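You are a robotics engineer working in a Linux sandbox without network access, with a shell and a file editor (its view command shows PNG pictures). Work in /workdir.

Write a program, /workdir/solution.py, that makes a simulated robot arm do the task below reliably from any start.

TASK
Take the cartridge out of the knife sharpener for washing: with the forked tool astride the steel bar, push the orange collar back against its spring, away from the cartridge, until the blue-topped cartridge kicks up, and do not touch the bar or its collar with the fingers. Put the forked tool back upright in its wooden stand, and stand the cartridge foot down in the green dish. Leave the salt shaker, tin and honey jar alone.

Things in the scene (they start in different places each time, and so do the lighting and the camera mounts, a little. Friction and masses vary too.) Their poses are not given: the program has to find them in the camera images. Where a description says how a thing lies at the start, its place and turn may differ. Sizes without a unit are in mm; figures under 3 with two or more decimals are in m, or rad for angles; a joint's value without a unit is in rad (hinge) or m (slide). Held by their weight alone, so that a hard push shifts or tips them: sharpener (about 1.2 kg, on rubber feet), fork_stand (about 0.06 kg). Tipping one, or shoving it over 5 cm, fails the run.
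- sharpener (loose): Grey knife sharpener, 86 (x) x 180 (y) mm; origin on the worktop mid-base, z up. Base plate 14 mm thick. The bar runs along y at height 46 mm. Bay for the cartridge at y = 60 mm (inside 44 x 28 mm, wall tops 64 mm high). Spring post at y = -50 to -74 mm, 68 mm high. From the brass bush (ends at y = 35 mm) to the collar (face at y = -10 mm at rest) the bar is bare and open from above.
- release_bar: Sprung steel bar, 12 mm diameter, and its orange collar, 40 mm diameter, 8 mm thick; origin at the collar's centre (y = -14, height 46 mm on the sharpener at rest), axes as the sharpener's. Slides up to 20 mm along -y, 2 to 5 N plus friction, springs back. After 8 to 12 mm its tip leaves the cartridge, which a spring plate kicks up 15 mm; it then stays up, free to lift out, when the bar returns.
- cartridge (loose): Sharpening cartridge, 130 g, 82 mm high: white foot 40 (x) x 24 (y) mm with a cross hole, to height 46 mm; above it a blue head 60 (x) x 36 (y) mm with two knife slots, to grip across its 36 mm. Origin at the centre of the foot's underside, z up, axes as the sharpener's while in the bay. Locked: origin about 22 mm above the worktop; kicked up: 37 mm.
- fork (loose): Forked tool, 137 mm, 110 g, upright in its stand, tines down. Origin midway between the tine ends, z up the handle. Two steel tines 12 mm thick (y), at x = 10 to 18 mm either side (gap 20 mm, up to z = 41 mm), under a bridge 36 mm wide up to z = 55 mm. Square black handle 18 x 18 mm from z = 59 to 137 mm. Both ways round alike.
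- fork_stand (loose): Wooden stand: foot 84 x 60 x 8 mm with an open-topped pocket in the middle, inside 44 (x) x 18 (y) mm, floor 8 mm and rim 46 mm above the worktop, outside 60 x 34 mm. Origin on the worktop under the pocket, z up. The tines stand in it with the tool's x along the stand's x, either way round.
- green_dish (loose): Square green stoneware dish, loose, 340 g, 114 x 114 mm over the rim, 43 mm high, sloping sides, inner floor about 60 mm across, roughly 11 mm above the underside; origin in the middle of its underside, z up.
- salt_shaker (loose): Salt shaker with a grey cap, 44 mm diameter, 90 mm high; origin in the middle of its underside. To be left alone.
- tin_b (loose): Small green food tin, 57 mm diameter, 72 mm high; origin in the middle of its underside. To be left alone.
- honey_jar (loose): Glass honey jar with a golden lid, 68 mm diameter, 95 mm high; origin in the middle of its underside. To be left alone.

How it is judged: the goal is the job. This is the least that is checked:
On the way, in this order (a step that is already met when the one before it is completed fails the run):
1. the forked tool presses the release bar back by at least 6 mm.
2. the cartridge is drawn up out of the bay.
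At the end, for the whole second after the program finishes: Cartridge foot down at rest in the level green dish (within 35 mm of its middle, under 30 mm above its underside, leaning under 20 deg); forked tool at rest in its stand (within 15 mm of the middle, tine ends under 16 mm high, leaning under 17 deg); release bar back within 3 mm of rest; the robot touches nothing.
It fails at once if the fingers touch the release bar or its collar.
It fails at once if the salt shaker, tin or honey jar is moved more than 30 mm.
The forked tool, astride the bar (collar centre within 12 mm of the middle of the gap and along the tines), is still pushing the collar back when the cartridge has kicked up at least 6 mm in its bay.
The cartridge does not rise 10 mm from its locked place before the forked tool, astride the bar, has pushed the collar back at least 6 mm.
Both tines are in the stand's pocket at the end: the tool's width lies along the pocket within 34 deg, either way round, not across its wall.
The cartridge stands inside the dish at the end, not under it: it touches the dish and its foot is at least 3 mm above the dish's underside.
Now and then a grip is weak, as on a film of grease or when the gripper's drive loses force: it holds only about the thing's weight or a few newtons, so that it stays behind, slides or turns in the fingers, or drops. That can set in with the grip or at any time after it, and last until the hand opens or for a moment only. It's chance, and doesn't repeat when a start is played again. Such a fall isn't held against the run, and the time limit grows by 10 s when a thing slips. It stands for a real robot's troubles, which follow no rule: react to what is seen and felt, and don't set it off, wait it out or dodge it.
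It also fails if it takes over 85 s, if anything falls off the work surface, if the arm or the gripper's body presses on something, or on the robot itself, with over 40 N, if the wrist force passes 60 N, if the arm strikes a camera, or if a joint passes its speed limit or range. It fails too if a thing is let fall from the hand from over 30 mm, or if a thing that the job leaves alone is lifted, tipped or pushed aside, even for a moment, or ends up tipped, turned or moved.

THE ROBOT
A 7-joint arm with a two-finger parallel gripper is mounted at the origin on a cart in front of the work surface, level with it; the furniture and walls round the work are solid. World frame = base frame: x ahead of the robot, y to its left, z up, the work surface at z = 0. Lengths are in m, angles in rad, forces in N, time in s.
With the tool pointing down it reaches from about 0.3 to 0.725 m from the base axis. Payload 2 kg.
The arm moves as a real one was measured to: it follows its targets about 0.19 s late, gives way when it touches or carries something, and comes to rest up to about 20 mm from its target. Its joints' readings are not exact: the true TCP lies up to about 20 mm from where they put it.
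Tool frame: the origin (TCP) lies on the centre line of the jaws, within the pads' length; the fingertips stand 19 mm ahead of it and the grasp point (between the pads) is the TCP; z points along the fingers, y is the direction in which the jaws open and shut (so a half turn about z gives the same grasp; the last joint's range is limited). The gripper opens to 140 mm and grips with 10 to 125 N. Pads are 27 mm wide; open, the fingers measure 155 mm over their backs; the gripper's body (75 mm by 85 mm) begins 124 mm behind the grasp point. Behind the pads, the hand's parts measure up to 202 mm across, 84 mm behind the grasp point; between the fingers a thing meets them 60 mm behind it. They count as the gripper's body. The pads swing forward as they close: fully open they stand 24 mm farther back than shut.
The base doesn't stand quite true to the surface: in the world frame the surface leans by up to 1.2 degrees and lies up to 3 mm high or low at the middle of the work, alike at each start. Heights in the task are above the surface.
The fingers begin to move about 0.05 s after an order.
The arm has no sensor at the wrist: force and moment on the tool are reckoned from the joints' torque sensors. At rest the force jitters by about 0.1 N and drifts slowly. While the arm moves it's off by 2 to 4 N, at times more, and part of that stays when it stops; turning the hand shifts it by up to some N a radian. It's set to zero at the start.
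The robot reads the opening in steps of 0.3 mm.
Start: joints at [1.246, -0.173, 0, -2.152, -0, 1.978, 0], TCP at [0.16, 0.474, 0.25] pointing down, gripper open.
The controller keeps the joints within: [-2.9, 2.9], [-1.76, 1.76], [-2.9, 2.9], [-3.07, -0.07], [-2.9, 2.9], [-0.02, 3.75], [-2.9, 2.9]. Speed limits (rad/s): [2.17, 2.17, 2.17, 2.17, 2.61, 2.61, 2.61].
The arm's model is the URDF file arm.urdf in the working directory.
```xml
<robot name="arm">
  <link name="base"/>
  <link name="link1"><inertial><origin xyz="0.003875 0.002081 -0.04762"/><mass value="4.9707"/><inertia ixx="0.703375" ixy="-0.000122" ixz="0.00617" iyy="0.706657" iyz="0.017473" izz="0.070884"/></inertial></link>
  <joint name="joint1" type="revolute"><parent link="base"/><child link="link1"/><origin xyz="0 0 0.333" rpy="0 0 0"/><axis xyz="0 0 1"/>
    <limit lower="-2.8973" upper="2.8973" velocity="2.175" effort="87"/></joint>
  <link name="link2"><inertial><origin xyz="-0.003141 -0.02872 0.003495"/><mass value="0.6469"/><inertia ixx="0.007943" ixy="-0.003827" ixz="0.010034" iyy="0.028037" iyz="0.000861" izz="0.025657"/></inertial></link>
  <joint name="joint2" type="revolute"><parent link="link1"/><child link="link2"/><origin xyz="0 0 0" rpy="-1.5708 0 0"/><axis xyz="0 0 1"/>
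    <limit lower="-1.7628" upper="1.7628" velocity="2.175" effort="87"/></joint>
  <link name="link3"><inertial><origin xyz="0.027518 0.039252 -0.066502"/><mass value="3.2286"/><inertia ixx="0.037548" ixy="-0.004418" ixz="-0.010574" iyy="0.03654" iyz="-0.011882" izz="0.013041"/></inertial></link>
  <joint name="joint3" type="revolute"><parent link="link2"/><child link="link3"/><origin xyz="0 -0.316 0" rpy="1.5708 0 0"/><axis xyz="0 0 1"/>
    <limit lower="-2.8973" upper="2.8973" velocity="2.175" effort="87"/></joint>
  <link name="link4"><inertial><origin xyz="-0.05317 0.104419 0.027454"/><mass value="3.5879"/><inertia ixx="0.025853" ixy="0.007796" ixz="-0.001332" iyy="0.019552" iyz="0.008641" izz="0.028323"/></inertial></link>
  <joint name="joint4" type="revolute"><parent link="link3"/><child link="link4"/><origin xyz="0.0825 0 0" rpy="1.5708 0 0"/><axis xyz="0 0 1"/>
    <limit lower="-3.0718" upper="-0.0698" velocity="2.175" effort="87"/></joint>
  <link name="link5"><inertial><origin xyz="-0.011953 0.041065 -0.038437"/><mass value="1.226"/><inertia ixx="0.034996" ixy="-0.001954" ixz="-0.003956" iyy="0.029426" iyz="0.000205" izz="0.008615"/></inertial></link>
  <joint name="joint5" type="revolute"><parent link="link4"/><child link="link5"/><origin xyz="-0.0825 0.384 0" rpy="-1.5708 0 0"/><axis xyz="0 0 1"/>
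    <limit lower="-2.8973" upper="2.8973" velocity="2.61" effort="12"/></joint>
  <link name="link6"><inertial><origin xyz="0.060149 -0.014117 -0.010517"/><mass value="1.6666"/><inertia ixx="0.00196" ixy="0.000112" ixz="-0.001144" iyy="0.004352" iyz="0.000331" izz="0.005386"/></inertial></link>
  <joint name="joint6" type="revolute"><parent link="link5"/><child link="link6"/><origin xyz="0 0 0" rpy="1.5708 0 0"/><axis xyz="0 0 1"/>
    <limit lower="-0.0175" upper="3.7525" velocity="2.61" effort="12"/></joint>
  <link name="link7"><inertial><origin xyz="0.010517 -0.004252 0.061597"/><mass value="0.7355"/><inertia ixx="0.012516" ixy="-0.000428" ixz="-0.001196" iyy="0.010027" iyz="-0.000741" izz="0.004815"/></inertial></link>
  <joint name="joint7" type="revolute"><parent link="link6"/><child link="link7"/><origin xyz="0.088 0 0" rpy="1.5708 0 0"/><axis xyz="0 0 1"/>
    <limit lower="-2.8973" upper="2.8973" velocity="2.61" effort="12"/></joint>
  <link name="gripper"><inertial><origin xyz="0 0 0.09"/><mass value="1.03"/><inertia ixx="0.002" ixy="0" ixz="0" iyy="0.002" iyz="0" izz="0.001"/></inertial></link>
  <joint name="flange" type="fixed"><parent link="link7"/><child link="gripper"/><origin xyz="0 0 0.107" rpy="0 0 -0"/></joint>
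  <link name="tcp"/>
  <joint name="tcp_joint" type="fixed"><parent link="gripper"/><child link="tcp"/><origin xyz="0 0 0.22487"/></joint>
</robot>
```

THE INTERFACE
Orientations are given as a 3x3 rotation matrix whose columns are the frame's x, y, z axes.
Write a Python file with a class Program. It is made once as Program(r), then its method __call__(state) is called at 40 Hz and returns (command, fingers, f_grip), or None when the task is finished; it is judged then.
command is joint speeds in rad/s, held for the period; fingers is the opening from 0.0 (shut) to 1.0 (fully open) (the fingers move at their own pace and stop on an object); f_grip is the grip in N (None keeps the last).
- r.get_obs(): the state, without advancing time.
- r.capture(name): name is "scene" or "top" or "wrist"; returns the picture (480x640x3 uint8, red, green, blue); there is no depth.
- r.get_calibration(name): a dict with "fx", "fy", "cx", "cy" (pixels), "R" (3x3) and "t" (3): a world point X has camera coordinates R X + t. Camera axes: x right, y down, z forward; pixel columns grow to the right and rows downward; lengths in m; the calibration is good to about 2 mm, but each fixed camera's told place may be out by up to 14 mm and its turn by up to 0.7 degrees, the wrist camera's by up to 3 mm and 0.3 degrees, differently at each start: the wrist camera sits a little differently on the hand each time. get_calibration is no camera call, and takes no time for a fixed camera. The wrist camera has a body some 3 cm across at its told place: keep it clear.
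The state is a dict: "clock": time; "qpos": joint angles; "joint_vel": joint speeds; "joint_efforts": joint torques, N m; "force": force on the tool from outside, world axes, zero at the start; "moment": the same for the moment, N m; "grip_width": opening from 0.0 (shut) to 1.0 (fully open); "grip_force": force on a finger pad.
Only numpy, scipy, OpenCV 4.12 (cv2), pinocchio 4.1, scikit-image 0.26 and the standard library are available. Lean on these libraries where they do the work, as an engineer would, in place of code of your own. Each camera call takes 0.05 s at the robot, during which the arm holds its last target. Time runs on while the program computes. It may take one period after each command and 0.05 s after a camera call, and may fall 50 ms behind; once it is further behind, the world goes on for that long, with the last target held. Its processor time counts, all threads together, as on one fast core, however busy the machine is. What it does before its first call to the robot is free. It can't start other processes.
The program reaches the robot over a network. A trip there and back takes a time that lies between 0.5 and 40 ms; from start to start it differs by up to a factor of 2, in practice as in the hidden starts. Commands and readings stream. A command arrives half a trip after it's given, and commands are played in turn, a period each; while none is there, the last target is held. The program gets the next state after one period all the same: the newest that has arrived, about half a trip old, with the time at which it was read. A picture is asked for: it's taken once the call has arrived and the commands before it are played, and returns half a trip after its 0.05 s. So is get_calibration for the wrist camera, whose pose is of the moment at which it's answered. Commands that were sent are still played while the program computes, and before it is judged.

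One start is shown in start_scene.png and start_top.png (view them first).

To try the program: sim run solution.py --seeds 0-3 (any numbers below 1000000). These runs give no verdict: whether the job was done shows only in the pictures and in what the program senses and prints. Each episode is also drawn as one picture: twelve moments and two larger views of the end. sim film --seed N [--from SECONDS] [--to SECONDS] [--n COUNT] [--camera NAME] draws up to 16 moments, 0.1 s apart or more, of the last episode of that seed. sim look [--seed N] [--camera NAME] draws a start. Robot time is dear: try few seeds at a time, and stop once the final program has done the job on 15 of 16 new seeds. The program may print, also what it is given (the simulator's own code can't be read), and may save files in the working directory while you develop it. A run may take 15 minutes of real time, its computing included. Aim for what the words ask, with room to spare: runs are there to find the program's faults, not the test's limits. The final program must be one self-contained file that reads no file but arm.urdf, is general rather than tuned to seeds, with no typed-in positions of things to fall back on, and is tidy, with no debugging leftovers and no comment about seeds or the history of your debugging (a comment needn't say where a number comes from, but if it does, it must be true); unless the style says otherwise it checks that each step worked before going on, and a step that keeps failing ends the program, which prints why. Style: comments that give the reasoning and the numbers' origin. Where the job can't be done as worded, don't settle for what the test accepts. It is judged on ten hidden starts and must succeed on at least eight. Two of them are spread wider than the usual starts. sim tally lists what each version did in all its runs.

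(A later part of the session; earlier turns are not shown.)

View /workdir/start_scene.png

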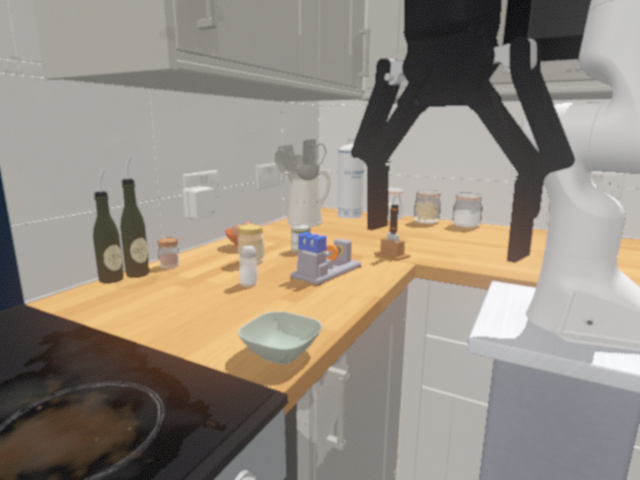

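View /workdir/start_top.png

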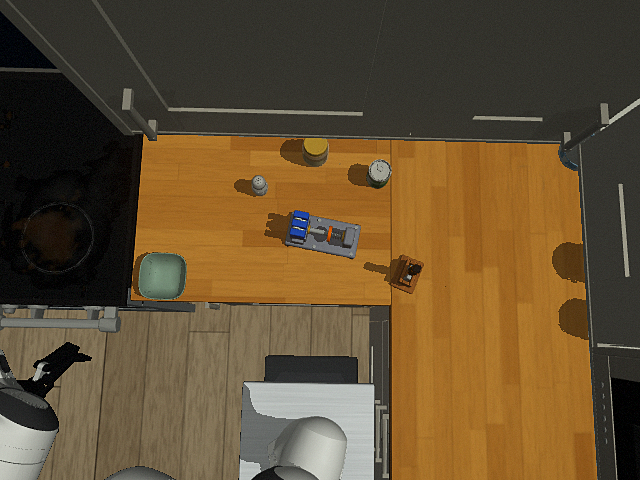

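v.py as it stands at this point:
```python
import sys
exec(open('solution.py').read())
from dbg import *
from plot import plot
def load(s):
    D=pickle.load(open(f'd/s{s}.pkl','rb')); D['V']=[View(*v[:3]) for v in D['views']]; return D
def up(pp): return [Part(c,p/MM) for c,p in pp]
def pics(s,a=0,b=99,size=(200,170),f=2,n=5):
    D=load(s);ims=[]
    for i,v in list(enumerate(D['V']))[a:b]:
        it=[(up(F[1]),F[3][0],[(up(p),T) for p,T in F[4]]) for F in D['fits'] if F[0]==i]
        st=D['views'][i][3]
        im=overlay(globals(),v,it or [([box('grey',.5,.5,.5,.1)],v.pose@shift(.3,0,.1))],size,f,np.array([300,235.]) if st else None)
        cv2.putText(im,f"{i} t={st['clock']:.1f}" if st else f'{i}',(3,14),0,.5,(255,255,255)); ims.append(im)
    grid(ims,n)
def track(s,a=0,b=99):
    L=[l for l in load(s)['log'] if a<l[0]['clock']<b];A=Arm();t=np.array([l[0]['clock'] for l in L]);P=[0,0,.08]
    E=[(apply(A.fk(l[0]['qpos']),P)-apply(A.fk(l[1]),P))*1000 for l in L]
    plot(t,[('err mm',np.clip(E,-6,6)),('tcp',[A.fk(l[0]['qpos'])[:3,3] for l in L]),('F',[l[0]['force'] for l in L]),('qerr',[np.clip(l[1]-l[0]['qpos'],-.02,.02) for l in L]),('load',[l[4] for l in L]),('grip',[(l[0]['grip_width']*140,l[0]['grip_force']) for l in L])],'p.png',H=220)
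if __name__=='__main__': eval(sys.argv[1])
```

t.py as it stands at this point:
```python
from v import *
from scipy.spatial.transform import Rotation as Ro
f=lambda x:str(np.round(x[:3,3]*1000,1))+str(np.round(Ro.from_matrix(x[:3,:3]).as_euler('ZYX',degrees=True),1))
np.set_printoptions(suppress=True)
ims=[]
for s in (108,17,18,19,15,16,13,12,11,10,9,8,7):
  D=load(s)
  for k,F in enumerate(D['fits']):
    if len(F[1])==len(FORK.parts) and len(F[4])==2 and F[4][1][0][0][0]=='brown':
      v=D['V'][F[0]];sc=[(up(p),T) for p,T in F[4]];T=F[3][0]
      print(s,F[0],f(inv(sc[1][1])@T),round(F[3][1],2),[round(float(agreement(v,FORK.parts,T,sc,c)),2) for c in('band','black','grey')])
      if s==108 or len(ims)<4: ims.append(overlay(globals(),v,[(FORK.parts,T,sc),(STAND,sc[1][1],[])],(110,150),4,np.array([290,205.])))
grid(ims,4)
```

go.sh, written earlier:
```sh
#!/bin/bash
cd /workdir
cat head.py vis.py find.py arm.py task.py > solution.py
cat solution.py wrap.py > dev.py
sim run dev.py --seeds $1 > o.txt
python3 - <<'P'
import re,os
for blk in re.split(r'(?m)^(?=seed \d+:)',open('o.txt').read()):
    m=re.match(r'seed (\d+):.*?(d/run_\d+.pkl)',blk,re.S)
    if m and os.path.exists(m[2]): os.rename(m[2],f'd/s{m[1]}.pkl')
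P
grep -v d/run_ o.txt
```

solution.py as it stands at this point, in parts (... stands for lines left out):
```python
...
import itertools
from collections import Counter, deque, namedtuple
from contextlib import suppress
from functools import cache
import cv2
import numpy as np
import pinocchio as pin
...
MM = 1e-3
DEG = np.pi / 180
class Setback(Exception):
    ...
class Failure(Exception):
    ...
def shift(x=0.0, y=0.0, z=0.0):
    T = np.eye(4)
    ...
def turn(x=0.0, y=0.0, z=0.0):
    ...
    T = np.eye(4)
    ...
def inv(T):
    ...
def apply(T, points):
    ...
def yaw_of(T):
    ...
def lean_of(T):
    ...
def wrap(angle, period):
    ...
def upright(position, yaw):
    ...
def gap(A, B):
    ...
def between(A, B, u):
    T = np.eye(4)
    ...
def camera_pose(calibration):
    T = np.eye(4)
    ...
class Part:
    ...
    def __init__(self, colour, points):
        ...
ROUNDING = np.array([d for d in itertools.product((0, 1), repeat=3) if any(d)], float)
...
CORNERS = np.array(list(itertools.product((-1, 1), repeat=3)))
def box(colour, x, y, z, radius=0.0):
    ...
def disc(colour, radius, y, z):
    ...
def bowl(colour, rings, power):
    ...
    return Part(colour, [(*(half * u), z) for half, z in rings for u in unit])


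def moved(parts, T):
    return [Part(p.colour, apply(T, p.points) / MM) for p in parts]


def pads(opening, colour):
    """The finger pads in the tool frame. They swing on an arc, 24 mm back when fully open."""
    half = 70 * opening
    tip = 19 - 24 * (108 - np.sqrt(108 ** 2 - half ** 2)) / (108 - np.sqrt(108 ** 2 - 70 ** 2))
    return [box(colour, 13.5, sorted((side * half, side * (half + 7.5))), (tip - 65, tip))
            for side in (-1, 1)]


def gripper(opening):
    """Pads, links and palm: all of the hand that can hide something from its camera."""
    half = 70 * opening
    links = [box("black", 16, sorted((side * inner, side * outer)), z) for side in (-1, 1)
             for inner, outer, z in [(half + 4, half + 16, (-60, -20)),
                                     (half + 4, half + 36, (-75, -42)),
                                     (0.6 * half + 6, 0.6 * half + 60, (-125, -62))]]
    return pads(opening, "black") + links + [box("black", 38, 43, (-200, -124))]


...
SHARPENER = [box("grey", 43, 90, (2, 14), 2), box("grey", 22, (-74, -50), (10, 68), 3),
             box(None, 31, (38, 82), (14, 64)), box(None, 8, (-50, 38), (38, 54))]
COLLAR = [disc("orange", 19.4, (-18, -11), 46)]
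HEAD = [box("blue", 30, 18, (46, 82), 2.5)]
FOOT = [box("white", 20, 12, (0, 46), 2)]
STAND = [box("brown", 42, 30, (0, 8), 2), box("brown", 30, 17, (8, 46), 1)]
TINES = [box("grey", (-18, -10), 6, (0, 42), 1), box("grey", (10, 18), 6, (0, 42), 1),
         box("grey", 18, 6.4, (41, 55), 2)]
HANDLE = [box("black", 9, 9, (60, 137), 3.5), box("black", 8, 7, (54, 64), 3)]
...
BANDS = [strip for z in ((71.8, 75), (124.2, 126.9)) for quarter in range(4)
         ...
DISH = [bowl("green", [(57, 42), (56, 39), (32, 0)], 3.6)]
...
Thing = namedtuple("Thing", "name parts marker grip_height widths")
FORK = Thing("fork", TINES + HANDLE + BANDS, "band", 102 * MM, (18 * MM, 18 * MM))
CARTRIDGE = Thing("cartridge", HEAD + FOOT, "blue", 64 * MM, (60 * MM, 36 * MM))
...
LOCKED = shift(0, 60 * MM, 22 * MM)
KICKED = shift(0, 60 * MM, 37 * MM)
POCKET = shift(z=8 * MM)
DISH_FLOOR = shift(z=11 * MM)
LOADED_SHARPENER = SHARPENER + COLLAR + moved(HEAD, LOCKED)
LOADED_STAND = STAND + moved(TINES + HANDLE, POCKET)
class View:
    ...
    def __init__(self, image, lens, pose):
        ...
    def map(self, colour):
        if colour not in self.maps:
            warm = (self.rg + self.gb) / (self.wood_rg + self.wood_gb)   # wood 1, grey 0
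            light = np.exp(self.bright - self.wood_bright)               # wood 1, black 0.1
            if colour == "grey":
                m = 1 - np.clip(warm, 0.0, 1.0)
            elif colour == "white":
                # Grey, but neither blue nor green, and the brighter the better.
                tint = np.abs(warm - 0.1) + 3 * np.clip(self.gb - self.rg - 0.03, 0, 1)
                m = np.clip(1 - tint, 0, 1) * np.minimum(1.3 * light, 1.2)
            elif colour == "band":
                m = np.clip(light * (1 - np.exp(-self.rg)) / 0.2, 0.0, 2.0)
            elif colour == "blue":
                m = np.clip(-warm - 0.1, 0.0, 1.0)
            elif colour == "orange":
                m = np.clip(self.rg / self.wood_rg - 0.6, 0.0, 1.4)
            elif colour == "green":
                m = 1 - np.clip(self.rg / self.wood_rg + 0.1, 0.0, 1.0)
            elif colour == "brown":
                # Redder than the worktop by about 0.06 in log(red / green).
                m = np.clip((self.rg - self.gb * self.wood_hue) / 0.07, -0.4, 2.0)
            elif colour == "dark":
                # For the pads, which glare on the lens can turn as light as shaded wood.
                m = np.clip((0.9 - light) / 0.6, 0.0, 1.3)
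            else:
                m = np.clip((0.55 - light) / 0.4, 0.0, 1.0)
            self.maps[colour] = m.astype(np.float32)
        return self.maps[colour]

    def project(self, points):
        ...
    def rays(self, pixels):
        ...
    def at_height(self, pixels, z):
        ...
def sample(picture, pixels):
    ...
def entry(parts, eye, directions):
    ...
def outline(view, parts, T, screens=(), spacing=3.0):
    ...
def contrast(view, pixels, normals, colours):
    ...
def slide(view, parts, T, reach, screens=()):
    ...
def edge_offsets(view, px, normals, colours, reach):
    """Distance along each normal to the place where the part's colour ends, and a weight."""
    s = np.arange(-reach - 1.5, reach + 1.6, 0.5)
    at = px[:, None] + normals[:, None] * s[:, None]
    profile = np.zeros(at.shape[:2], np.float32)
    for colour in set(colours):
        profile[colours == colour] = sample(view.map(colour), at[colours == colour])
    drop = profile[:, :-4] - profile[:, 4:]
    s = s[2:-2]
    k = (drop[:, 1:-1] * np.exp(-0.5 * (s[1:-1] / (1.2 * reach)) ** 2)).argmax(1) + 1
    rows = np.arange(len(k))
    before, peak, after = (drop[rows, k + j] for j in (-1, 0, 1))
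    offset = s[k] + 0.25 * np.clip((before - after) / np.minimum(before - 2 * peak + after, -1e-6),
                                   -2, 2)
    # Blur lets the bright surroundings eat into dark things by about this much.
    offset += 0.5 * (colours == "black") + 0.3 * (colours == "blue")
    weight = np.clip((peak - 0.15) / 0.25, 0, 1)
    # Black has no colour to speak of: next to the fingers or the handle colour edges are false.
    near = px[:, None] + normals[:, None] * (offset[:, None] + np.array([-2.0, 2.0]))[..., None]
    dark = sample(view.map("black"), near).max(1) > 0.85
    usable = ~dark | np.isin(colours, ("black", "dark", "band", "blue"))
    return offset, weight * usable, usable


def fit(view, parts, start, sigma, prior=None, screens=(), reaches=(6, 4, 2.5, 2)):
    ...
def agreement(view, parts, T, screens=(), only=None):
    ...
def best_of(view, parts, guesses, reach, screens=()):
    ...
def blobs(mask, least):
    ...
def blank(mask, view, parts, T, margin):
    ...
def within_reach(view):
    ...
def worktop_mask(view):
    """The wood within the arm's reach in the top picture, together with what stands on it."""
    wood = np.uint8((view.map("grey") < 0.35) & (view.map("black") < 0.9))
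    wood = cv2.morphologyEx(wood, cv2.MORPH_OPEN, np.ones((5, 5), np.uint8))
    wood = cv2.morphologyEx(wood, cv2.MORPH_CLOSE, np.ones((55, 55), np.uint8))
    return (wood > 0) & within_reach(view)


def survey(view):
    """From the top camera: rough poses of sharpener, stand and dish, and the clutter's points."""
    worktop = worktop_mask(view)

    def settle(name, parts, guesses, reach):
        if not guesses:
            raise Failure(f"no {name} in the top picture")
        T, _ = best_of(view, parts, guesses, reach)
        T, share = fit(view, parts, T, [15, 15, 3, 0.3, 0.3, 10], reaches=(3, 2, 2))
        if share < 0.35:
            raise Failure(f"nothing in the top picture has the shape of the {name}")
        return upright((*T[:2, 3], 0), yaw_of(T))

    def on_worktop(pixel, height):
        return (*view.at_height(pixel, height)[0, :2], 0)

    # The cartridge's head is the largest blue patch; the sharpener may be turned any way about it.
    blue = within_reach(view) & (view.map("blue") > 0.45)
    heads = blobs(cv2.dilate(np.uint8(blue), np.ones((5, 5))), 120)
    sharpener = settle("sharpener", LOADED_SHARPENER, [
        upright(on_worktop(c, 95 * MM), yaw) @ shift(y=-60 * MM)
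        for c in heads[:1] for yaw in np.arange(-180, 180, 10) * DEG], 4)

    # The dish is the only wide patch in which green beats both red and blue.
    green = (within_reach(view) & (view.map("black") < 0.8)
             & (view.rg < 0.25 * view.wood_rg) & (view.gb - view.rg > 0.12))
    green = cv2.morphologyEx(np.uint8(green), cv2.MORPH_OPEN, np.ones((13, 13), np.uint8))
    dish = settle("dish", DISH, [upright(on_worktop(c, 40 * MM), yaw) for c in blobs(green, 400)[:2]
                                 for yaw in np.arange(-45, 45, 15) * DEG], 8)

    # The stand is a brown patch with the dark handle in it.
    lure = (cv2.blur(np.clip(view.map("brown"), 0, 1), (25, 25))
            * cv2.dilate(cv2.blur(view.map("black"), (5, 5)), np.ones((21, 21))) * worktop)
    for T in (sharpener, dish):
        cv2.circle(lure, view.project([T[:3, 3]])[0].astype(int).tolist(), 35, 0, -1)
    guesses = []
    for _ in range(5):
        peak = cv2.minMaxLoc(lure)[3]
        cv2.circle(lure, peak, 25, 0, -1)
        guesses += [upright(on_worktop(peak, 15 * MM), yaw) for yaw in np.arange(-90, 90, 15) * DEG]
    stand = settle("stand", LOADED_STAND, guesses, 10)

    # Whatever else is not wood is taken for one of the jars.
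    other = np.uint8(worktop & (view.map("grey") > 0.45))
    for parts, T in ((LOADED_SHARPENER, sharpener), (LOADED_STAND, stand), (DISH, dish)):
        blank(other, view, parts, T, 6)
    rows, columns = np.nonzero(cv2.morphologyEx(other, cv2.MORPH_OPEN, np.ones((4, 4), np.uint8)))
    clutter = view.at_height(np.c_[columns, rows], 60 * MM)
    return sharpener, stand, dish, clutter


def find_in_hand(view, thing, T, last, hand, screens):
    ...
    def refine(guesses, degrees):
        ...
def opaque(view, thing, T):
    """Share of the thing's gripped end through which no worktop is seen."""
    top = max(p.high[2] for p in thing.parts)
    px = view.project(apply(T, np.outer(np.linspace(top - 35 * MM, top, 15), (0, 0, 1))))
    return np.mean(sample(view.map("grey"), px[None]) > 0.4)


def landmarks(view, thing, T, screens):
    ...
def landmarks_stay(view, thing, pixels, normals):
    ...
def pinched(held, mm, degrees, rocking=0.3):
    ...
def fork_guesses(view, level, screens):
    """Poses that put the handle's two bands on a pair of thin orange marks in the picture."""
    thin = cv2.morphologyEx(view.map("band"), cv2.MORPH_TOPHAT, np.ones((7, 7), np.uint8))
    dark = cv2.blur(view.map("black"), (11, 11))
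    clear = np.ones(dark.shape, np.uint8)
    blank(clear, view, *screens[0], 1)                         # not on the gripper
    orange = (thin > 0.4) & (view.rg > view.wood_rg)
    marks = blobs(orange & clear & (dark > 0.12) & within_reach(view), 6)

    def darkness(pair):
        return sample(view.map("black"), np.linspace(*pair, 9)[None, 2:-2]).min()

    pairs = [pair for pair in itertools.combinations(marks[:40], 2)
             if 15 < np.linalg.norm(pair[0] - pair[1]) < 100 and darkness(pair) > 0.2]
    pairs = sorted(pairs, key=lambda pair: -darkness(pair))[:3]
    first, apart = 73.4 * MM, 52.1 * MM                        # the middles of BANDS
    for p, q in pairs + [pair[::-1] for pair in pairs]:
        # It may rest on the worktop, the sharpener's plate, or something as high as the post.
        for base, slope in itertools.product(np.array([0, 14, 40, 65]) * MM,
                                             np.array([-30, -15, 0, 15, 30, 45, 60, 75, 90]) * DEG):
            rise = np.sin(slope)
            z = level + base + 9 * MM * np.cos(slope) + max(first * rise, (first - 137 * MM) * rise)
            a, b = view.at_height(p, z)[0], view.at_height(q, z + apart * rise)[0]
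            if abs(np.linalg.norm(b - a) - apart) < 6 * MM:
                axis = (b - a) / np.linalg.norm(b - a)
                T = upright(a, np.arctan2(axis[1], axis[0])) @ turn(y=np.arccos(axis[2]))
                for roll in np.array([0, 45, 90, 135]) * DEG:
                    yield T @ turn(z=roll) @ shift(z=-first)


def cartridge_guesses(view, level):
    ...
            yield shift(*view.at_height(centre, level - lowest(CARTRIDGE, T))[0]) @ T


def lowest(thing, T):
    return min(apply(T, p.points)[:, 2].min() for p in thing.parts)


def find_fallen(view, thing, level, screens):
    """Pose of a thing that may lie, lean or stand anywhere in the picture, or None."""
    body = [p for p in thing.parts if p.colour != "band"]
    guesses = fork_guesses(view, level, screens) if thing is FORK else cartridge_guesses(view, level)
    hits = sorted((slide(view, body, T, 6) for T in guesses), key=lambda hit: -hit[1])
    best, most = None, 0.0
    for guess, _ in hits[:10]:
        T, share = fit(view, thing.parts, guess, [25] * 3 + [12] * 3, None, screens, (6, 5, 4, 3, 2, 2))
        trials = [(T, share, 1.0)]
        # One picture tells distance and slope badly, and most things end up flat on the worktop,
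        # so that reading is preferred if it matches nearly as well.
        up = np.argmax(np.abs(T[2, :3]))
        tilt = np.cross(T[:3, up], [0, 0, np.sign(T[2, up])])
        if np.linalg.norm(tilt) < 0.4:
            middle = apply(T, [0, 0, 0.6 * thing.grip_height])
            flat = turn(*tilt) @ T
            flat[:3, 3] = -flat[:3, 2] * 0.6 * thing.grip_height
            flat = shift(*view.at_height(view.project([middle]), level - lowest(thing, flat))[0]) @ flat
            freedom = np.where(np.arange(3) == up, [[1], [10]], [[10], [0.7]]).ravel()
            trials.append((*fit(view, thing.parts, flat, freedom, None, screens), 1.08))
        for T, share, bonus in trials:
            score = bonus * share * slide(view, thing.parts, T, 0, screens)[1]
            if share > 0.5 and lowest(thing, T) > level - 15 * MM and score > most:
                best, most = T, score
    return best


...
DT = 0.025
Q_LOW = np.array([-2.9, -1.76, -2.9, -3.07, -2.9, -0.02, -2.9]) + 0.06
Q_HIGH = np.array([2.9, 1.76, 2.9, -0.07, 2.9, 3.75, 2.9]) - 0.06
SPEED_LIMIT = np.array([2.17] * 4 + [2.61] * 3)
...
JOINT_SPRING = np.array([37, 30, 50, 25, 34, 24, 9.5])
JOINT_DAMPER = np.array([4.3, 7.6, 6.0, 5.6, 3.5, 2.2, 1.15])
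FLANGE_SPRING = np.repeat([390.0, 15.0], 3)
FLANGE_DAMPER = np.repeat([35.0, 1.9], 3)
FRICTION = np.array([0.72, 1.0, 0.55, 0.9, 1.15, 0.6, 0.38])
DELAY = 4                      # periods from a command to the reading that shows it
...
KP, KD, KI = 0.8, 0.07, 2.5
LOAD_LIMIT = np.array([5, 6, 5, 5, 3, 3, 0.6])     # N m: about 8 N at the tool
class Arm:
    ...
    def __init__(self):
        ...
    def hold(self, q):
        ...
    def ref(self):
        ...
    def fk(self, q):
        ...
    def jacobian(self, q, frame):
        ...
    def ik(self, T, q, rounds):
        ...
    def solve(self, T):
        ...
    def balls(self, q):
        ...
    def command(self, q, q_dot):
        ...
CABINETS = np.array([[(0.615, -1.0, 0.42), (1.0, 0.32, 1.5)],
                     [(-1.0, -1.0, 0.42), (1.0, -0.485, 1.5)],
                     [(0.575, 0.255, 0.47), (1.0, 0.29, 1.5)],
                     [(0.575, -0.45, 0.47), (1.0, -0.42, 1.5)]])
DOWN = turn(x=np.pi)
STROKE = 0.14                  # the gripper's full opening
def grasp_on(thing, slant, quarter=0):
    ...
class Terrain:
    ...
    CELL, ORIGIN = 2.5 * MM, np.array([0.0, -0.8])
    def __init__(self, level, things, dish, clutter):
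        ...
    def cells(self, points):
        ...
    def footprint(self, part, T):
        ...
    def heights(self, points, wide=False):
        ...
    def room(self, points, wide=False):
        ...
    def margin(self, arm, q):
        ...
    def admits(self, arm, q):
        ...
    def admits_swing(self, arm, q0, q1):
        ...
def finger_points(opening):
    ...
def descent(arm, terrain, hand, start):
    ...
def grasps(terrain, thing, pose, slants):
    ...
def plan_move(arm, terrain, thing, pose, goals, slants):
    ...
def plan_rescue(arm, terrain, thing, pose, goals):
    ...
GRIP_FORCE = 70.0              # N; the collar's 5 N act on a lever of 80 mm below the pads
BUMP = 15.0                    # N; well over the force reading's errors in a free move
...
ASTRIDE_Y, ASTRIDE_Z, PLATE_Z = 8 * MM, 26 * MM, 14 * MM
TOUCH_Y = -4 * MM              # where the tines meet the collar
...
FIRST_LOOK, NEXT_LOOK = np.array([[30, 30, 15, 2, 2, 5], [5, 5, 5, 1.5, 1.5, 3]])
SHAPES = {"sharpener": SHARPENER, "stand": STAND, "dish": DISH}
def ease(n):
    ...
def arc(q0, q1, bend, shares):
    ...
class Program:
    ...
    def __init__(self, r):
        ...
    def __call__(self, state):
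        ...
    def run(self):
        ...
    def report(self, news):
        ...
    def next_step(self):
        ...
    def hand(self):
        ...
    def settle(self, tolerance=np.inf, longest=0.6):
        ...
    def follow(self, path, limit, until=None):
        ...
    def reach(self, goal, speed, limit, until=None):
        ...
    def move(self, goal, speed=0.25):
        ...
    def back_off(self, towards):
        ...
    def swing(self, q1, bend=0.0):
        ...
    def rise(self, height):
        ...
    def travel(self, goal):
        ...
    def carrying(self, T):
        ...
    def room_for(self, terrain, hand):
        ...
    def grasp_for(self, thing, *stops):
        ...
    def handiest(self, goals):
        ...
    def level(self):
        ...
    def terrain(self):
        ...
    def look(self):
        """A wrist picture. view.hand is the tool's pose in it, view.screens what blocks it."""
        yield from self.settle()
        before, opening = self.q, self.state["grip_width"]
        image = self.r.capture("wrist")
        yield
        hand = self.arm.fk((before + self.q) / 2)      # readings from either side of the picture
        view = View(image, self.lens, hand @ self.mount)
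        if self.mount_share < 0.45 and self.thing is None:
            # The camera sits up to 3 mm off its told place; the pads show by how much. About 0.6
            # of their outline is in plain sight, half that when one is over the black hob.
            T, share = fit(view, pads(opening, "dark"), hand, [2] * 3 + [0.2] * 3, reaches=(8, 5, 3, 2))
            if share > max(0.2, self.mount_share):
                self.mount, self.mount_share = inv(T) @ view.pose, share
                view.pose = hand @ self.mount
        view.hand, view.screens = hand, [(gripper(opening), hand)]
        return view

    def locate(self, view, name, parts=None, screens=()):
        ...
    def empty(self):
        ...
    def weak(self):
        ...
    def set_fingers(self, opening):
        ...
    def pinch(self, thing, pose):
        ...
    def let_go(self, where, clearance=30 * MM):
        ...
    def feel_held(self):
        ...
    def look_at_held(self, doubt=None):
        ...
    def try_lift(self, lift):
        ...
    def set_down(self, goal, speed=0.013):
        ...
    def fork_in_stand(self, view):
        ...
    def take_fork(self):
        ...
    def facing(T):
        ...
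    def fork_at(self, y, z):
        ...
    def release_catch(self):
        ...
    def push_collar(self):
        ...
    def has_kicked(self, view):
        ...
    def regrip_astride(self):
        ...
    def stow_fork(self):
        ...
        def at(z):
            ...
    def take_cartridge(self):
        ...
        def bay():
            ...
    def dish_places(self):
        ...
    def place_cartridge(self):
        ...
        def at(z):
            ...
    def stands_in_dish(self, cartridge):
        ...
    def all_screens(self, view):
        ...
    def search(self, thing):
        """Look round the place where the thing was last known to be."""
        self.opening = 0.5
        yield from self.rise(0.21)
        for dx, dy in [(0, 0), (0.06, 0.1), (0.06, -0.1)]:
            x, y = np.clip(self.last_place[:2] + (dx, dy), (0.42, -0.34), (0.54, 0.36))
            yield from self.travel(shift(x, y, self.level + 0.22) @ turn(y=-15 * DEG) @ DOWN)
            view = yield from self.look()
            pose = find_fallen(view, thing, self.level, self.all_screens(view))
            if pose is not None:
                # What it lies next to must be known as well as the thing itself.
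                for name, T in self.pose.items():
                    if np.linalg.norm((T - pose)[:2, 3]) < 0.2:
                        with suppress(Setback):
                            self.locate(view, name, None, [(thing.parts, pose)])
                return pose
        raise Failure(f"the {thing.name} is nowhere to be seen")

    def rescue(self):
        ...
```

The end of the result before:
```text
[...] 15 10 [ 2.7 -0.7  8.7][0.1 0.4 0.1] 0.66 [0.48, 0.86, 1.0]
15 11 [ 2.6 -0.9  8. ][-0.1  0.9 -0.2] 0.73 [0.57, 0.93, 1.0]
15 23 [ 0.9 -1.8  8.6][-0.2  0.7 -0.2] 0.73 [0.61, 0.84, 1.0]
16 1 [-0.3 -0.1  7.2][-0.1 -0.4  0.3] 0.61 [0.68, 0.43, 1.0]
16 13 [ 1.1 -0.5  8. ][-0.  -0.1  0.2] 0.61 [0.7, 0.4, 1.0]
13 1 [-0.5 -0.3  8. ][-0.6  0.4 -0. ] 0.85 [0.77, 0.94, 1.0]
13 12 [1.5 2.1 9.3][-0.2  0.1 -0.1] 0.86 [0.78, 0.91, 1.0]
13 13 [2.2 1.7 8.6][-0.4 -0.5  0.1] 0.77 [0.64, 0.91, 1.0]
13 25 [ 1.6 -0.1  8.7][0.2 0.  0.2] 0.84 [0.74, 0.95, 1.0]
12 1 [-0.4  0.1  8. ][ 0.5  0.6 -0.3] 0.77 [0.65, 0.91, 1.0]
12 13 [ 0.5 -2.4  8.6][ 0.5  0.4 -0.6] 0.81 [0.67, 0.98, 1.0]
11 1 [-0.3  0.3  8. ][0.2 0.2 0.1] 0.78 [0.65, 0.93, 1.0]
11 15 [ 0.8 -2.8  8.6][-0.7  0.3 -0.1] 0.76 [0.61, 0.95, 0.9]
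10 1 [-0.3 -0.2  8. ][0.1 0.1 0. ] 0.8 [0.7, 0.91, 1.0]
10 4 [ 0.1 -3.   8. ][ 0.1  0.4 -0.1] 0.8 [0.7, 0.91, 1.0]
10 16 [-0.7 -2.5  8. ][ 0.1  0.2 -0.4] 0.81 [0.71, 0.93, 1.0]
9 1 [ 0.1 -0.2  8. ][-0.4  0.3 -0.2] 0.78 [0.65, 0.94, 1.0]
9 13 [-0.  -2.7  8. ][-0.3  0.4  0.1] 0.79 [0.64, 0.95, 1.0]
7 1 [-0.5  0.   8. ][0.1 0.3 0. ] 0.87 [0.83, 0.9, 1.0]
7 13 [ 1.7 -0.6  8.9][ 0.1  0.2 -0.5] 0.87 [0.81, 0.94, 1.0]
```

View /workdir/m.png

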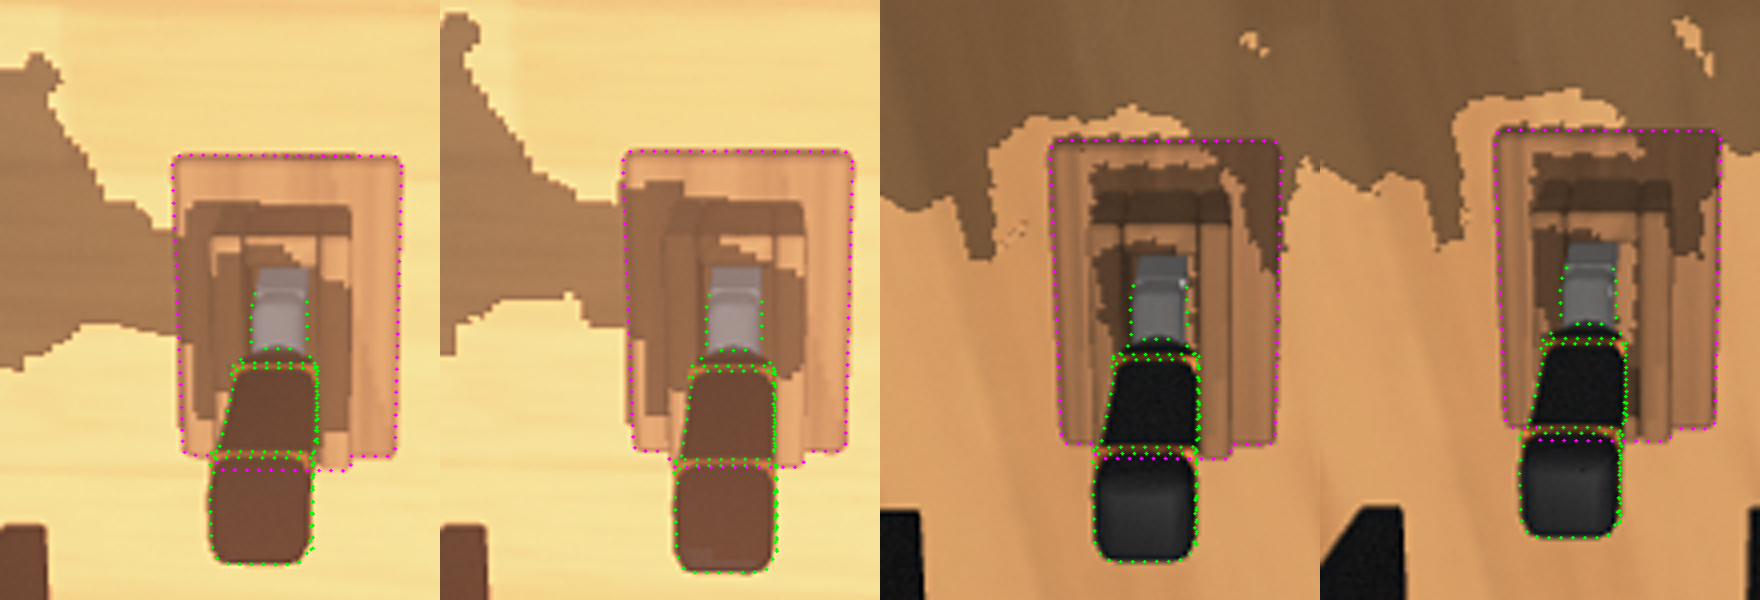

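```bash
cd /workdir && cat > t.py <<'E'
from v import *
np.set_printoptions(suppress=True,precision=2)
ims=[]
for s in (108,19,16,15):
  D=load(s)
  for i in (0,1):
    v=D['V'][i];hand=D['views'][i][4];I=v.image.astype(np.float32);ims.append(v.image[:,:,::-1])
    m=np.ones(I.shape[:2],np.uint8);blank(m,v,pads(D['views'][i][3]['grip_width'],'black'),hand,0);m=cv2.erode(1-m,np.ones((9,9)))>0
    m[440:470,250:340]=1
    best=[]
    for sg in (4,8,12,16,24,32,48):
      for th in (150,180,200,215,230,245):
        E=cv2.GaussianBlur(np.maximum(I-th,0),(0,0),sg)
        A=np.c_[E[m][:,0],np.ones(m.sum())];c,*_=np.linalg.lstsq(A,I[m][:,0],rcond=None);best.append((np.std(A@c-I[m][:,0]),sg,th,*c))
    print(s,i,'pad',np.percentile(I[m],[5,50,95],axis=0).round().tolist(),'wood',np.exp(v.wood_bright).round(),np.array(sorted(best)[:3]).tolist().__repr__()[:0],np.array(sorted(best)[:2]).ravel())
grid([cv2.resize(i,None,fx=.75,fy=.75) for i in ims],4)
E
python3 t.py
```

View /workdir/m.png

```text
108 0 pad [[54.0, 39.0, 32.0], [86.0, 57.0, 43.0], [119.0, 75.0, 54.0]] wood 245.0  [  3.21  32.   215.     3.58  49.28   3.27  32.   230.     6.91  51.38]
108 1 pad [[53.0, 38.0, 32.0], [86.0, 57.0, 43.0], [118.0, 75.0, 53.0]] wood 244.0  [  3.43  32.   215.     3.54  48.75   3.46  32.   200.     2.37  48.19]
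19 0 pad [[24.0, 24.0, 26.0], [28.0, 28.0, 30.0], [150.0, 94.0, 65.0]] wood 246.0  [ 11.74  32.   150.     2.    20.24  11.98  32.   180.     2.89  22.37]
19 1 pad [[24.0, 24.0, 27.0], [28.0, 28.0, 30.0], [151.0, 94.0, 65.0]] wood 246.0  [ 16.89  48.   150.     2.02   4.72  17.34  48.   180.     2.9    7.87]
16 0 pad [[38.0, 31.0, 29.0], [81.0, 54.0, 41.0], [120.0, 75.0, 52.0]] wood 245.0  [  5.65  32.   215.     3.8   43.02   5.68  32.   200.     2.54  42.65]
16 1 pad [[36.0, 30.0, 27.0], [84.0, 54.0, 39.0], [121.0, 75.0, 52.0]] wood 244.0  [  5.7   48.   245.   178.49  37.56   5.85  32.   230.     7.62  41.37]
15 0 pad [[32.0, 25.0, 19.0], [49.0, 39.0, 29.0], [65.0, 49.0, 36.0]] wood 218.0  [  2.47  48.   180.     1.9   23.06   2.48  32.   150.     0.95  30.27]
15 1 pad [[31.0, 23.0, 18.0], [46.0, 37.0, 28.0], [62.0, 46.0, 34.0]] wood 209.0  [  2.36  48.   150.     1.21  19.78   2.47  32.   150.     1.    29.19]
```

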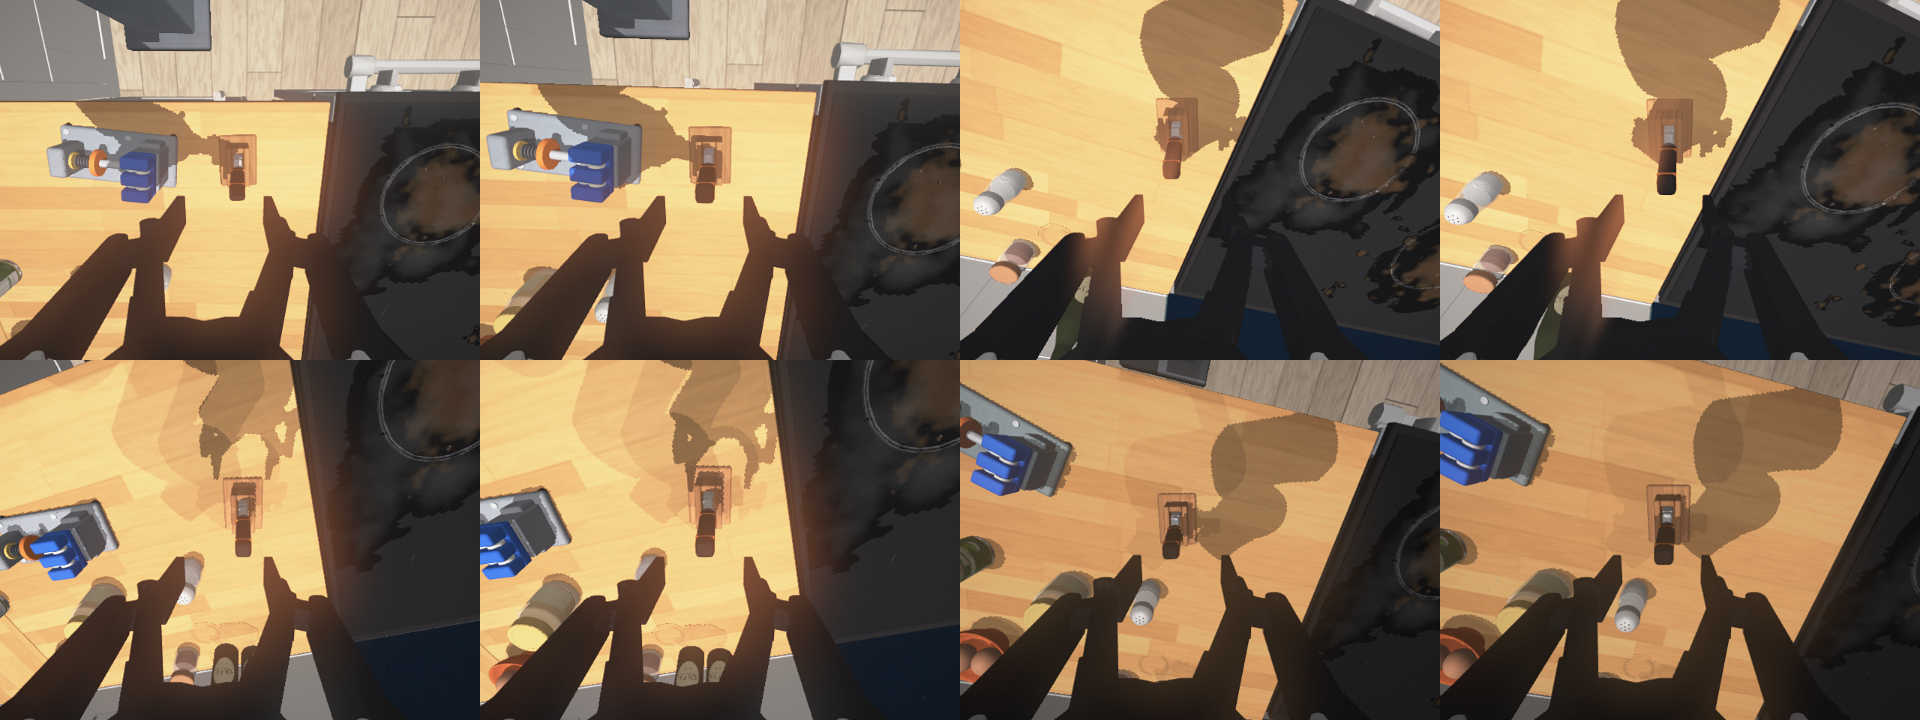

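```bash
cd /workdir && cp solution.py old_solution.txt && python3 - <<'E'
def sub(fn,*pairs):
    s=open(fn).read()
    for a,b in pairs:
        assert a in s,(fn,a)
        s=s.replace(a,b)
    open(fn,'w').write(s)
sub('vis.py',
('def pads(opening, colour):','def pads(opening):'),('[box(colour, 13.5, sorted(','[box("black", 13.5, sorted('),
('pads(opening, "black")','pads(opening)'),
('''            elif colour == "dark":
                # For the pads, which glare on the lens can turn as light as shaded wood.
                m = np.clip((0.9 - light) / 0.6, 0.0, 1.3)
            else:
''','''            elif colour == "black":
                # Glare from a bright worktop can turn black things half as light as the wood.
                m = np.clip((0.9 - light) / 0.6, 0.0, 1.3)
            else:                                                        # "deep black"
'''),
('''    # Blur lets the bright surroundings eat into dark things by about this much.
    offset += 0.5 * (colours == "black") + 0.3 * (colours == "blue")''','''    # Blur lets the bright surroundings eat into the dark blue by about this much.
    offset += 0.3 * (colours == "blue")'''),
('sample(view.map("black"), near)','sample(view.map("deep black"), near)'),
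('("black", "dark", "band", "blue")','("black", "band", "blue")'))
sub('task.py',('pads(opening, "dark"), hand, [2] * 3 + [0.2] * 3','pads(opening), hand, [2, 2, 2, 0.2, 0.2, 0.2]'))
sub('find.py',
('(view.map("black") < 0.9)','(view.map("deep black") < 0.9)'),
('(view.map("black") < 0.8)','(view.map("deep black") < 0.8)'),
('cv2.blur(view.map("black"), (5, 5)), np.ones((21, 21))) * worktop)','cv2.blur(view.map("deep black"), (5, 5)), np.ones((21, 21))) * worktop)'),
('''    return np.mean(sample(view.map("grey"), px[None]) > 0.4)''','''    solid = (sample(view.map("grey"), px[None]) > 0.4) | (sample(view.map("black"), px[None]) > 0.6)
    return max(solid.mean(), 0.2)'''),
('"""Share of the thing\'s gripped end through which no worktop is seen."""','"""Share of the thing\'s gripped end through which no worktop is seen; at least 0.2."""'),
('(dark > 0.12)','(dark > 0.25)'),('darkness(pair) > 0.2]','darkness(pair) > 0.5]'))
E
cat head.py vis.py find.py arm.py plan.py task.py > solution.py
cat > t.py <<'E'
from v import *
import glob
from scipy.spatial.transform import Rotation as Ro
f=lambda x:str(np.round(x[:3,3]*1000,1))+str(np.round(Ro.from_matrix(x[:3,:3]).as_euler('ZYX',degrees=True),1))
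np.set_printoptions(suppress=True)
for s in (108,17,18,19,15,16,13,12,11,10,9,8,7):
  D=load(s)
  for k,F in enumerate(D['fits']):
    if len(F[1])==len(FORK.parts) and len(F[4])==2 and F[4][1][0][0][0]=='brown':
      v=D['V'][F[0]];sc=[(up(p),T) for p,T in F[4]];st=sc[1][1]
      g,_=best_of(v,FORK.parts,[st@POCKET@turn(x=a*DEG) for a in (0,-4,4,-8,8)],2,sc)
      T,sh=fit(v,FORK.parts,g,[2,2,.3,3,1,2],None,sc)
      print(s,F[0],'vs old',f(inv(F[3][0])@T),round(F[3][1],2),round(sh,2),[round(float(agreement(v,FORK.parts,T,sc,c)),2) for c in('band','black','grey')])
print('empty stand')
for s in (17,18,19,15,16):
  D=load(s)
  for k,F in enumerate(D['fits']):
    if len(F[1])==2 and F[1][0][0]=='brown' and D['views'][F[0]][3]['grip_width']<.2:
      v=D['V'][F[0]];st=F[3][0];sc=[(up(F[4][0][0]),F[4][0][1]),(STAND,st)]
      g,_=best_of(v,FORK.parts,[st@POCKET@turn(x=a*DEG) for a in (0,-4,4,-8,8)],2,sc)
      T,sh=fit(v,FORK.parts,g,[2,2,.3,3,1,2],None,sc);print(s,round(sh,2),end='; ')
print()
O={};exec(open('old_solution.txt').read(),O)
d=pickle.load(open('d/start_0.pkl','rb'));print(type(d),d.keys() if isinstance(d,dict) else len(d))
E
python3 t.py; cat dbg.py | head -30
```

```text
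108 1 vs old [ 0.1  0.2 -0. ][ 0.2 -0.1  0.1] 0.45 0.72 [0.65, 0.78, 1.0]
108 4 vs old [-0.1  0.1 -0. ][-0.2  0.   0.1] 0.47 0.8 [0.72, 0.89, 1.0]
17 1 vs old [ 0.5 -0.1 -0. ][-0.2 -0.2 -0. ] 0.8 0.79 [0.69, 0.91, 1.0]
17 13 vs old [ 0.2 -0.2 -0. ][-0.8 -0.1 -0.1] 0.8 0.78 [0.65, 0.95, 1.0]
18 1 vs old [ 0.4 -0.5 -0. ][-1.3 -0.2 -0.3] 0.81 0.81 [0.7, 0.94, 1.0]
18 14 vs old [ 0.3 -0.4 -0. ][-0.6 -0.1 -0.2] 0.83 0.79 [0.66, 0.93, 1.0]
19 1 vs old [ 0.1 -0.1 -0. ][-0.5 -0.1  0.1] 0.8 0.83 [0.74, 0.92, 1.0]
19 14 vs old [ 0.2 -0.5 -0. ][-0.6 -0.1 -0.3] 0.69 0.89 [0.84, 0.93, 1.0]
15 1 vs old [0.3 0.1 0. ][ 0.2 -0.1  0.1] 0.71 0.76 [0.61, 0.95, 1.0]
15 10 vs old [ 0.4 -0.1  0. ][-0.2 -0.2 -0. ] 0.66 0.66 [0.52, 0.82, 1.0]
15 11 vs old [ 0.2  0.  -0. ][-0.  -0.1  0. ] 0.73 0.71 [0.58, 0.86, 1.0]
15 23 vs old [0.4 0.1 0. ][ 0.2 -0.2  0.1] 0.73 0.74 [0.62, 0.86, 1.0]
16 1 vs old [ 0.   0.1 -0. ][ 0.1 -0.   0.1] 0.61 0.8 [0.69, 0.93, 1.0]
16 13 vs old [-0.   0.1 -0. ][-0.3 -0.   0.1] 0.61 0.8 [0.7, 0.91, 1.0]
13 1 vs old [0.4 0.1 0. ][ 0.2 -0.2  0.1] 0.85 0.82 [0.74, 0.9, 1.0]
13 12 vs old [-0.   0.1  0. ][-0.  0.  0.] 0.86 0.86 [0.79, 0.91, 1.0]
13 13 vs old [0.2 0.  0. ][-0.  -0.1  0. ] 0.77 0.78 [0.65, 0.94, 1.0]
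13 25 vs old [ 0.1 -0.2  0. ][-0.  -0.1 -0.2] 0.84 0.78 [0.67, 0.91, 1.0]
12 1 vs old [ 0.2  0.1 -0. ][-0.2 -0.1  0. ] 0.77 0.75 [0.65, 0.85, 1.0]
12 13 vs old [ 0.2 -0.1 -0. ][-0.3 -0.1 -0. ] 0.81 0.79 [0.64, 0.98, 1.0]
11 1 vs old [ 0.1 -0.3 -0. ][-0.9 -0.1 -0.1] 0.78 0.77 [0.65, 0.89, 1.0]
11 15 vs old [ 0.3 -0.  -0. ][-0.2 -0.2  0. ] 0.76 0.75 [0.62, 0.91, 0.9]
10 1 vs old [ 0.1 -0.2 -0. ][-0.5 -0.1 -0.1] 0.8 0.79 [0.7, 0.89, 1.0]
10 4 vs old [-0.  0. -0.][-0.6  0.   0. ] 0.8 0.79 [0.69, 0.91, 1.0]
10 16 vs old [-0.1 -0.3 -0. ][-0.6 -0.  -0.2] 0.81 0.79 [0.67, 0.93, 0.9]
9 1 vs old [0.1 0.1 0.8][ 0.8 -0.2  0.1] 0.78 0.8 [0.68, 0.94, 1.0]
9 13 vs old [-0.   0.1  0. ][0.3 0.  0.1] 0.79 0.75 [0.64, 0.85, 1.0]
7 1 vs old [ 0.4  0.  -0. ][-0.3 -0.2  0. ] 0.87 0.87 [0.81, 0.94, 1.0]
7 13 vs old [ 0.2 -0.2 -0. ][-0.8 -0.1 -0. ] 0.87 0.85 [0.76, 0.94, 1.0]
empty stand
17 0.27; 17 0.22; 18 0.13; 18 0.21; 19 0.13; 19 0.37; 15 0.31; 15 0.36; 15 0.25; 15 0.33; 16 0.18; 16 0.41; 
<class 'dict'> dict_keys(['scene', 'top', 'wrist'])
import pickle,cv2,numpy as np
np.set_printoptions(precision=2,suppress=True,linewidth=200)
def campose(k):
    C=np.eye(4);R=np.array(k['R']);C[:3,:3]=R.T;C[:3,3]=-R.T@np.array(k['t']);return C
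def overlay(g,view,items,size=(160,130),f=4,c=None):
    P=[]
    for parts,T,*scr in items:
        p,n,col=g['outline'](view,parts,T,scr[0] if scr else ()); P.append(view.project(g['apply'](T,p)))
    A=np.vstack(P); c=(A.min(0)+A.max(0))/2 if c is None and len(A) else (np.array([320,240.]) if c is None else c)
    x0=int(np.clip(c[0]-size[0]/2,0,640-size[0]));y0=int(np.clip(c[1]-size[1]/2,0,480-size[1]))
    im=cv2.resize(np.ascontiguousarray(view.image[y0:y0+size[1],x0:x0+size[0],::-1]),None,fx=f,fy=f,interpolation=cv2.INTER_CUBIC)
    for i,p in enumerate(P):
        for u in p: cv2.circle(im,tuple((((u-(x0,y0)+.5)*f-.5)*4).round().astype(int).tolist()),5,[(0,255,0),(255,0,255),(255,255,0),(0,0,255)][i%4],-1,cv2.LINE_AA,2)
    return im
def grid(ims,n,fn='m.png'):
    ims=list(ims)
    while len(ims)%n: ims.append(ims[0]*0)
    cv2.imwrite(fn,np.vstack([np.hstack(ims[i:i+n]) for i in range(0,len(ims),n)]))
def show(T):
    from scipy.spatial.transform import Rotation as R
    return f"{T[:3,3]*1000} {R.from_matrix(T[:3,:3]).as_euler('ZYX',degrees=True)}"
```

```bash
cd /workdir && cat > t.py <<'E'
from v import *
import glob
from scipy.spatial.transform import Rotation as Ro
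f=lambda x:str(np.round(x[:3,3]*1000,1))+str(np.round(Ro.from_matrix(x[:3,:3]).as_euler('ZYX',degrees=True),1))
np.set_printoptions(suppress=True)
O={};exec(open('old_solution.txt').read(),O)
out=[]
for s in range(30):
    im,k=pickle.load(open(f'd/start_{s}.pkl','rb'))['top']
    a=survey(View(im,k,camera_pose(k)));b=O['survey'](O['View'](im,k,camera_pose(k)))
    out.append((round(gap(a[1],b[1])[0]*1000,1),round(wrap(yaw_of(a[1])-yaw_of(b[1]),np.pi)/DEG,1)))
print(np.array(out).T)
for s in (18,15,16,11,10,19,17,9,12,7,13):
  D=load(s);anchor={}
  for F in D['fits']:
    if F[3][1]!=0 or len(F[1])!=len(FORK.parts): continue
    th=FORK;i=F[0];v=D['V'][i];hand=D['views'][i][4]
    sc=[(gripper(D['views'][i][3]['grip_width']),hand)]
    held=anchor.setdefault(th.name,inv(hand)@F[2])
    T=find_in_hand(v,th,hand@held,F[2],hand,sc)
    if gap(T,F[3][0])[0]>.0035: print(s,i,th.name,'log',f(inv(hand@held)@F[3][0]),'new',f(inv(hand@held)@T),round(agreement(v,th.parts,T,sc),2),round(float(opaque(v,th,T)),2))
    if i==4 and s!=10: print(s,'refine',f(inv(F[3][0])@fit(v,th.parts,F[2],pinched(held,1.5,.5),None,sc,(5,3,2,2))[0]))
for s in (13,108):
  D=load(s)
  for i,x in enumerate(D['views']):
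    if x[3] and x[3]['grip_width']>.2 and (s==108 or 5<i<9):
        v=D['V'][i];sc=[(gripper(x[3]['grip_width']),x[4])];a=find_fallen(v,FORK,0.003,sc);b=O['find_fallen'](O['View'](*x[:3]),O['FORK'],0.003,sc)
        print(s,i,None if a is None else f(a),None if b is None else f(b))
E
python3 t.py
```

```text
[[ 0.   0.   0.1  0.1  0.   0.1  0.1  0.   0.   0.1  0.1  0.1  0.   0.1  0.1  0.2  0.   0.1  0.3  0.1  0.1  0.   0.1  0.1  0.1  0.1  0.2  0.1  0.1  0.1]
 [ 0.   0.4 -0.1  0.   0.  -0.   0.  -0.1  0.   0.  -0.   0.   0.3 -0.  -0.   0.  -0.1  0.1 -0.1 -0.1 -0.3 -0.1 -0.   0.2  0.1 -0.1  0.   0.  -0.   0.1]]
18 refine [ 0.3 -0.  -0.2][-0.  -0.1  0. ]
15 refine [-0.1 -0.   0.1][ 0.  -0.   0.1]
16 refine [ 0.  -0.1 -0. ][-0.  -0.   0.1]
11 refine [ 0.1 -0.  -0.1][ 0. -0.  0.]
19 refine [-0.1  0.   0.1][-0. -0.  0.]
19 6 fork log [ 69.8  -0.1 -38.1][  0.  -32.5  -0.5] new [ 70.8   0.  -32.9][ -0.1 -34.1  -0.4] 0.58 1.0
19 8 fork log [-3.1 -1.1  1.8][0.  0.  0.3] new [-5.8 -0.2  4.9][0.2 0.  1.1] 0.43 1.0
19 9 fork log [-3.1 -1.1  1.8][0.  0.  0.3] new [-5.9 -0.3  5. ][0.2 0.1 0.7] 0.53 1.0
17 refine [ 0.1 -0.  -0.1][-0. -0.  0.]
9 refine [-0.1  0.   0.1][0. 0. 0.]
12 refine [ 0.2 -0.  -0. ][ 0.  -0.1  0. ]
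7 refine [0. 0. 0.][ 0. -0.  0.]
7 9 fork log [-0.8 -0.4 -0.5][-0.  -0.3 -0.1] new [-3.  -0.   4.8][-0.1 -1.4 -0.1] 0.56 1.0
13 refine [ 0.  -0.   0.1][-0. -0.  0.]
13 6 None None
108 0 [455.3 305.8  10.8][ 1.7 -4.5 -0. ] None
108 1 [449.7 306.5   3. ][ 4.3 -0.7  0.4] None
108 2 None None
108 3 [452.1 302.6   3.1][-175.2    1.6   -0.6] [452.3 302.7   9.3][-175.8    2.4    0.1]
108 4 None None
108 5 None None
```

```bash
cd /workdir && python3 - <<'E'
s=open('t.py').read()
a=s.index('out=[]');b=s.index('for s in (13,108)')
exec((s[:a]+s[b:]).replace('(13,108)','(13,)').replace('5<i<9','3<i<9'))
E
./go.sh 108 | grep -v "held\|swing"
```

```text
13 5 [541.6  62.7  22.7][ 41.2  85.3 164.9] [541.6  62.7  22.6][ 41.1  85.1 164.8]
13 6 None None
seed 108: ran (38.35 s, 0.13 s of it while the program computed)
  peaks (forces smoothed over 0.04 s; joint_speed as a share of its limit): {'wrist_N': 4.35, 'joint_speed': 0.44}
  printed:
    0.0 slant 8.0 0.02
    1.7 stand [451.3 305.9  -1. ][ 3.1 -2.  -0. ] d [20.4 11.7 -1. ][ 1.5 -2.  -0. ] 0.97
    2.8 stand [450.5 306.7  -0.6][ 3.3 -2.1 -0.3] d [-0.8  0.8  0.4][ 0.2 -0.2 -0.2] 0.99
    7.8 sharpener [444.  110.8   1.6][-4.3 -2.3  1. ] d [-0.7 -6.7  2.6][ 1.7 -2.3  1. ] 0.96
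    8.8 sharpener [442.4 112.6   1.4][-4.2 -2.2  0.9] d [-1.8  1.7 -0.2][ 0.1  0.1 -0.2] 0.94
    11.0 s: gripping the fork afresh on the sharpener.
    16.5 kick True [(34, 0.91), (35, 0.91)] collar -15.78
    20.2 stand [452.4 305.1  -0.3][ 3.2 -2.3 -0.2] d [ 1.8 -1.7  0.3][-0.1 -0.2  0.1] 1.0
    21.2 stand [449.9 306.7  -0.9][ 3.3 -2.5 -0.1] d [-2.4  1.7 -0.5][ 0.1 -0.2  0.1] 1.0
    23.8    stopped [0.93 0.81 6.  ] [-1.09 -1.04  2.94]
    25.9 stand [450.5 306.1  -0.9][ 3.2 -2.4 -0.4] d [ 0.6 -0.6 -0. ][-0.1  0.1 -0.2] 0.99
    25.9 slant 8.0 0.03
    27.8 sharpener [443.4 115.2   3.1][-3.9 -1.5  2.5] d [0.9 2.7 1.6][0.4 0.6 1.6] 0.93
    32.6 dish [ 474.1 -325.2    5. ][-27.1  -0.8   2.6] d [ -2.  -20.5   6. ][ 1.5 -0.8  2.6] 0.97
    33.9 dish [ 472.9 -324.     1.9][-26.9  -0.9   2.4] d [-1.7  0.4 -3.1][ 0.2 -0.1 -0.2] 0.94
    35.2    stopped [ 0.38 -0.99  6.69] [-0.69 -0.26  2.97]
    Done: the fork is in its stand and the cartridge stands in the dish.
seed 108 drawn, picture: /workdir/pics/film_79_108.png
1 run
```

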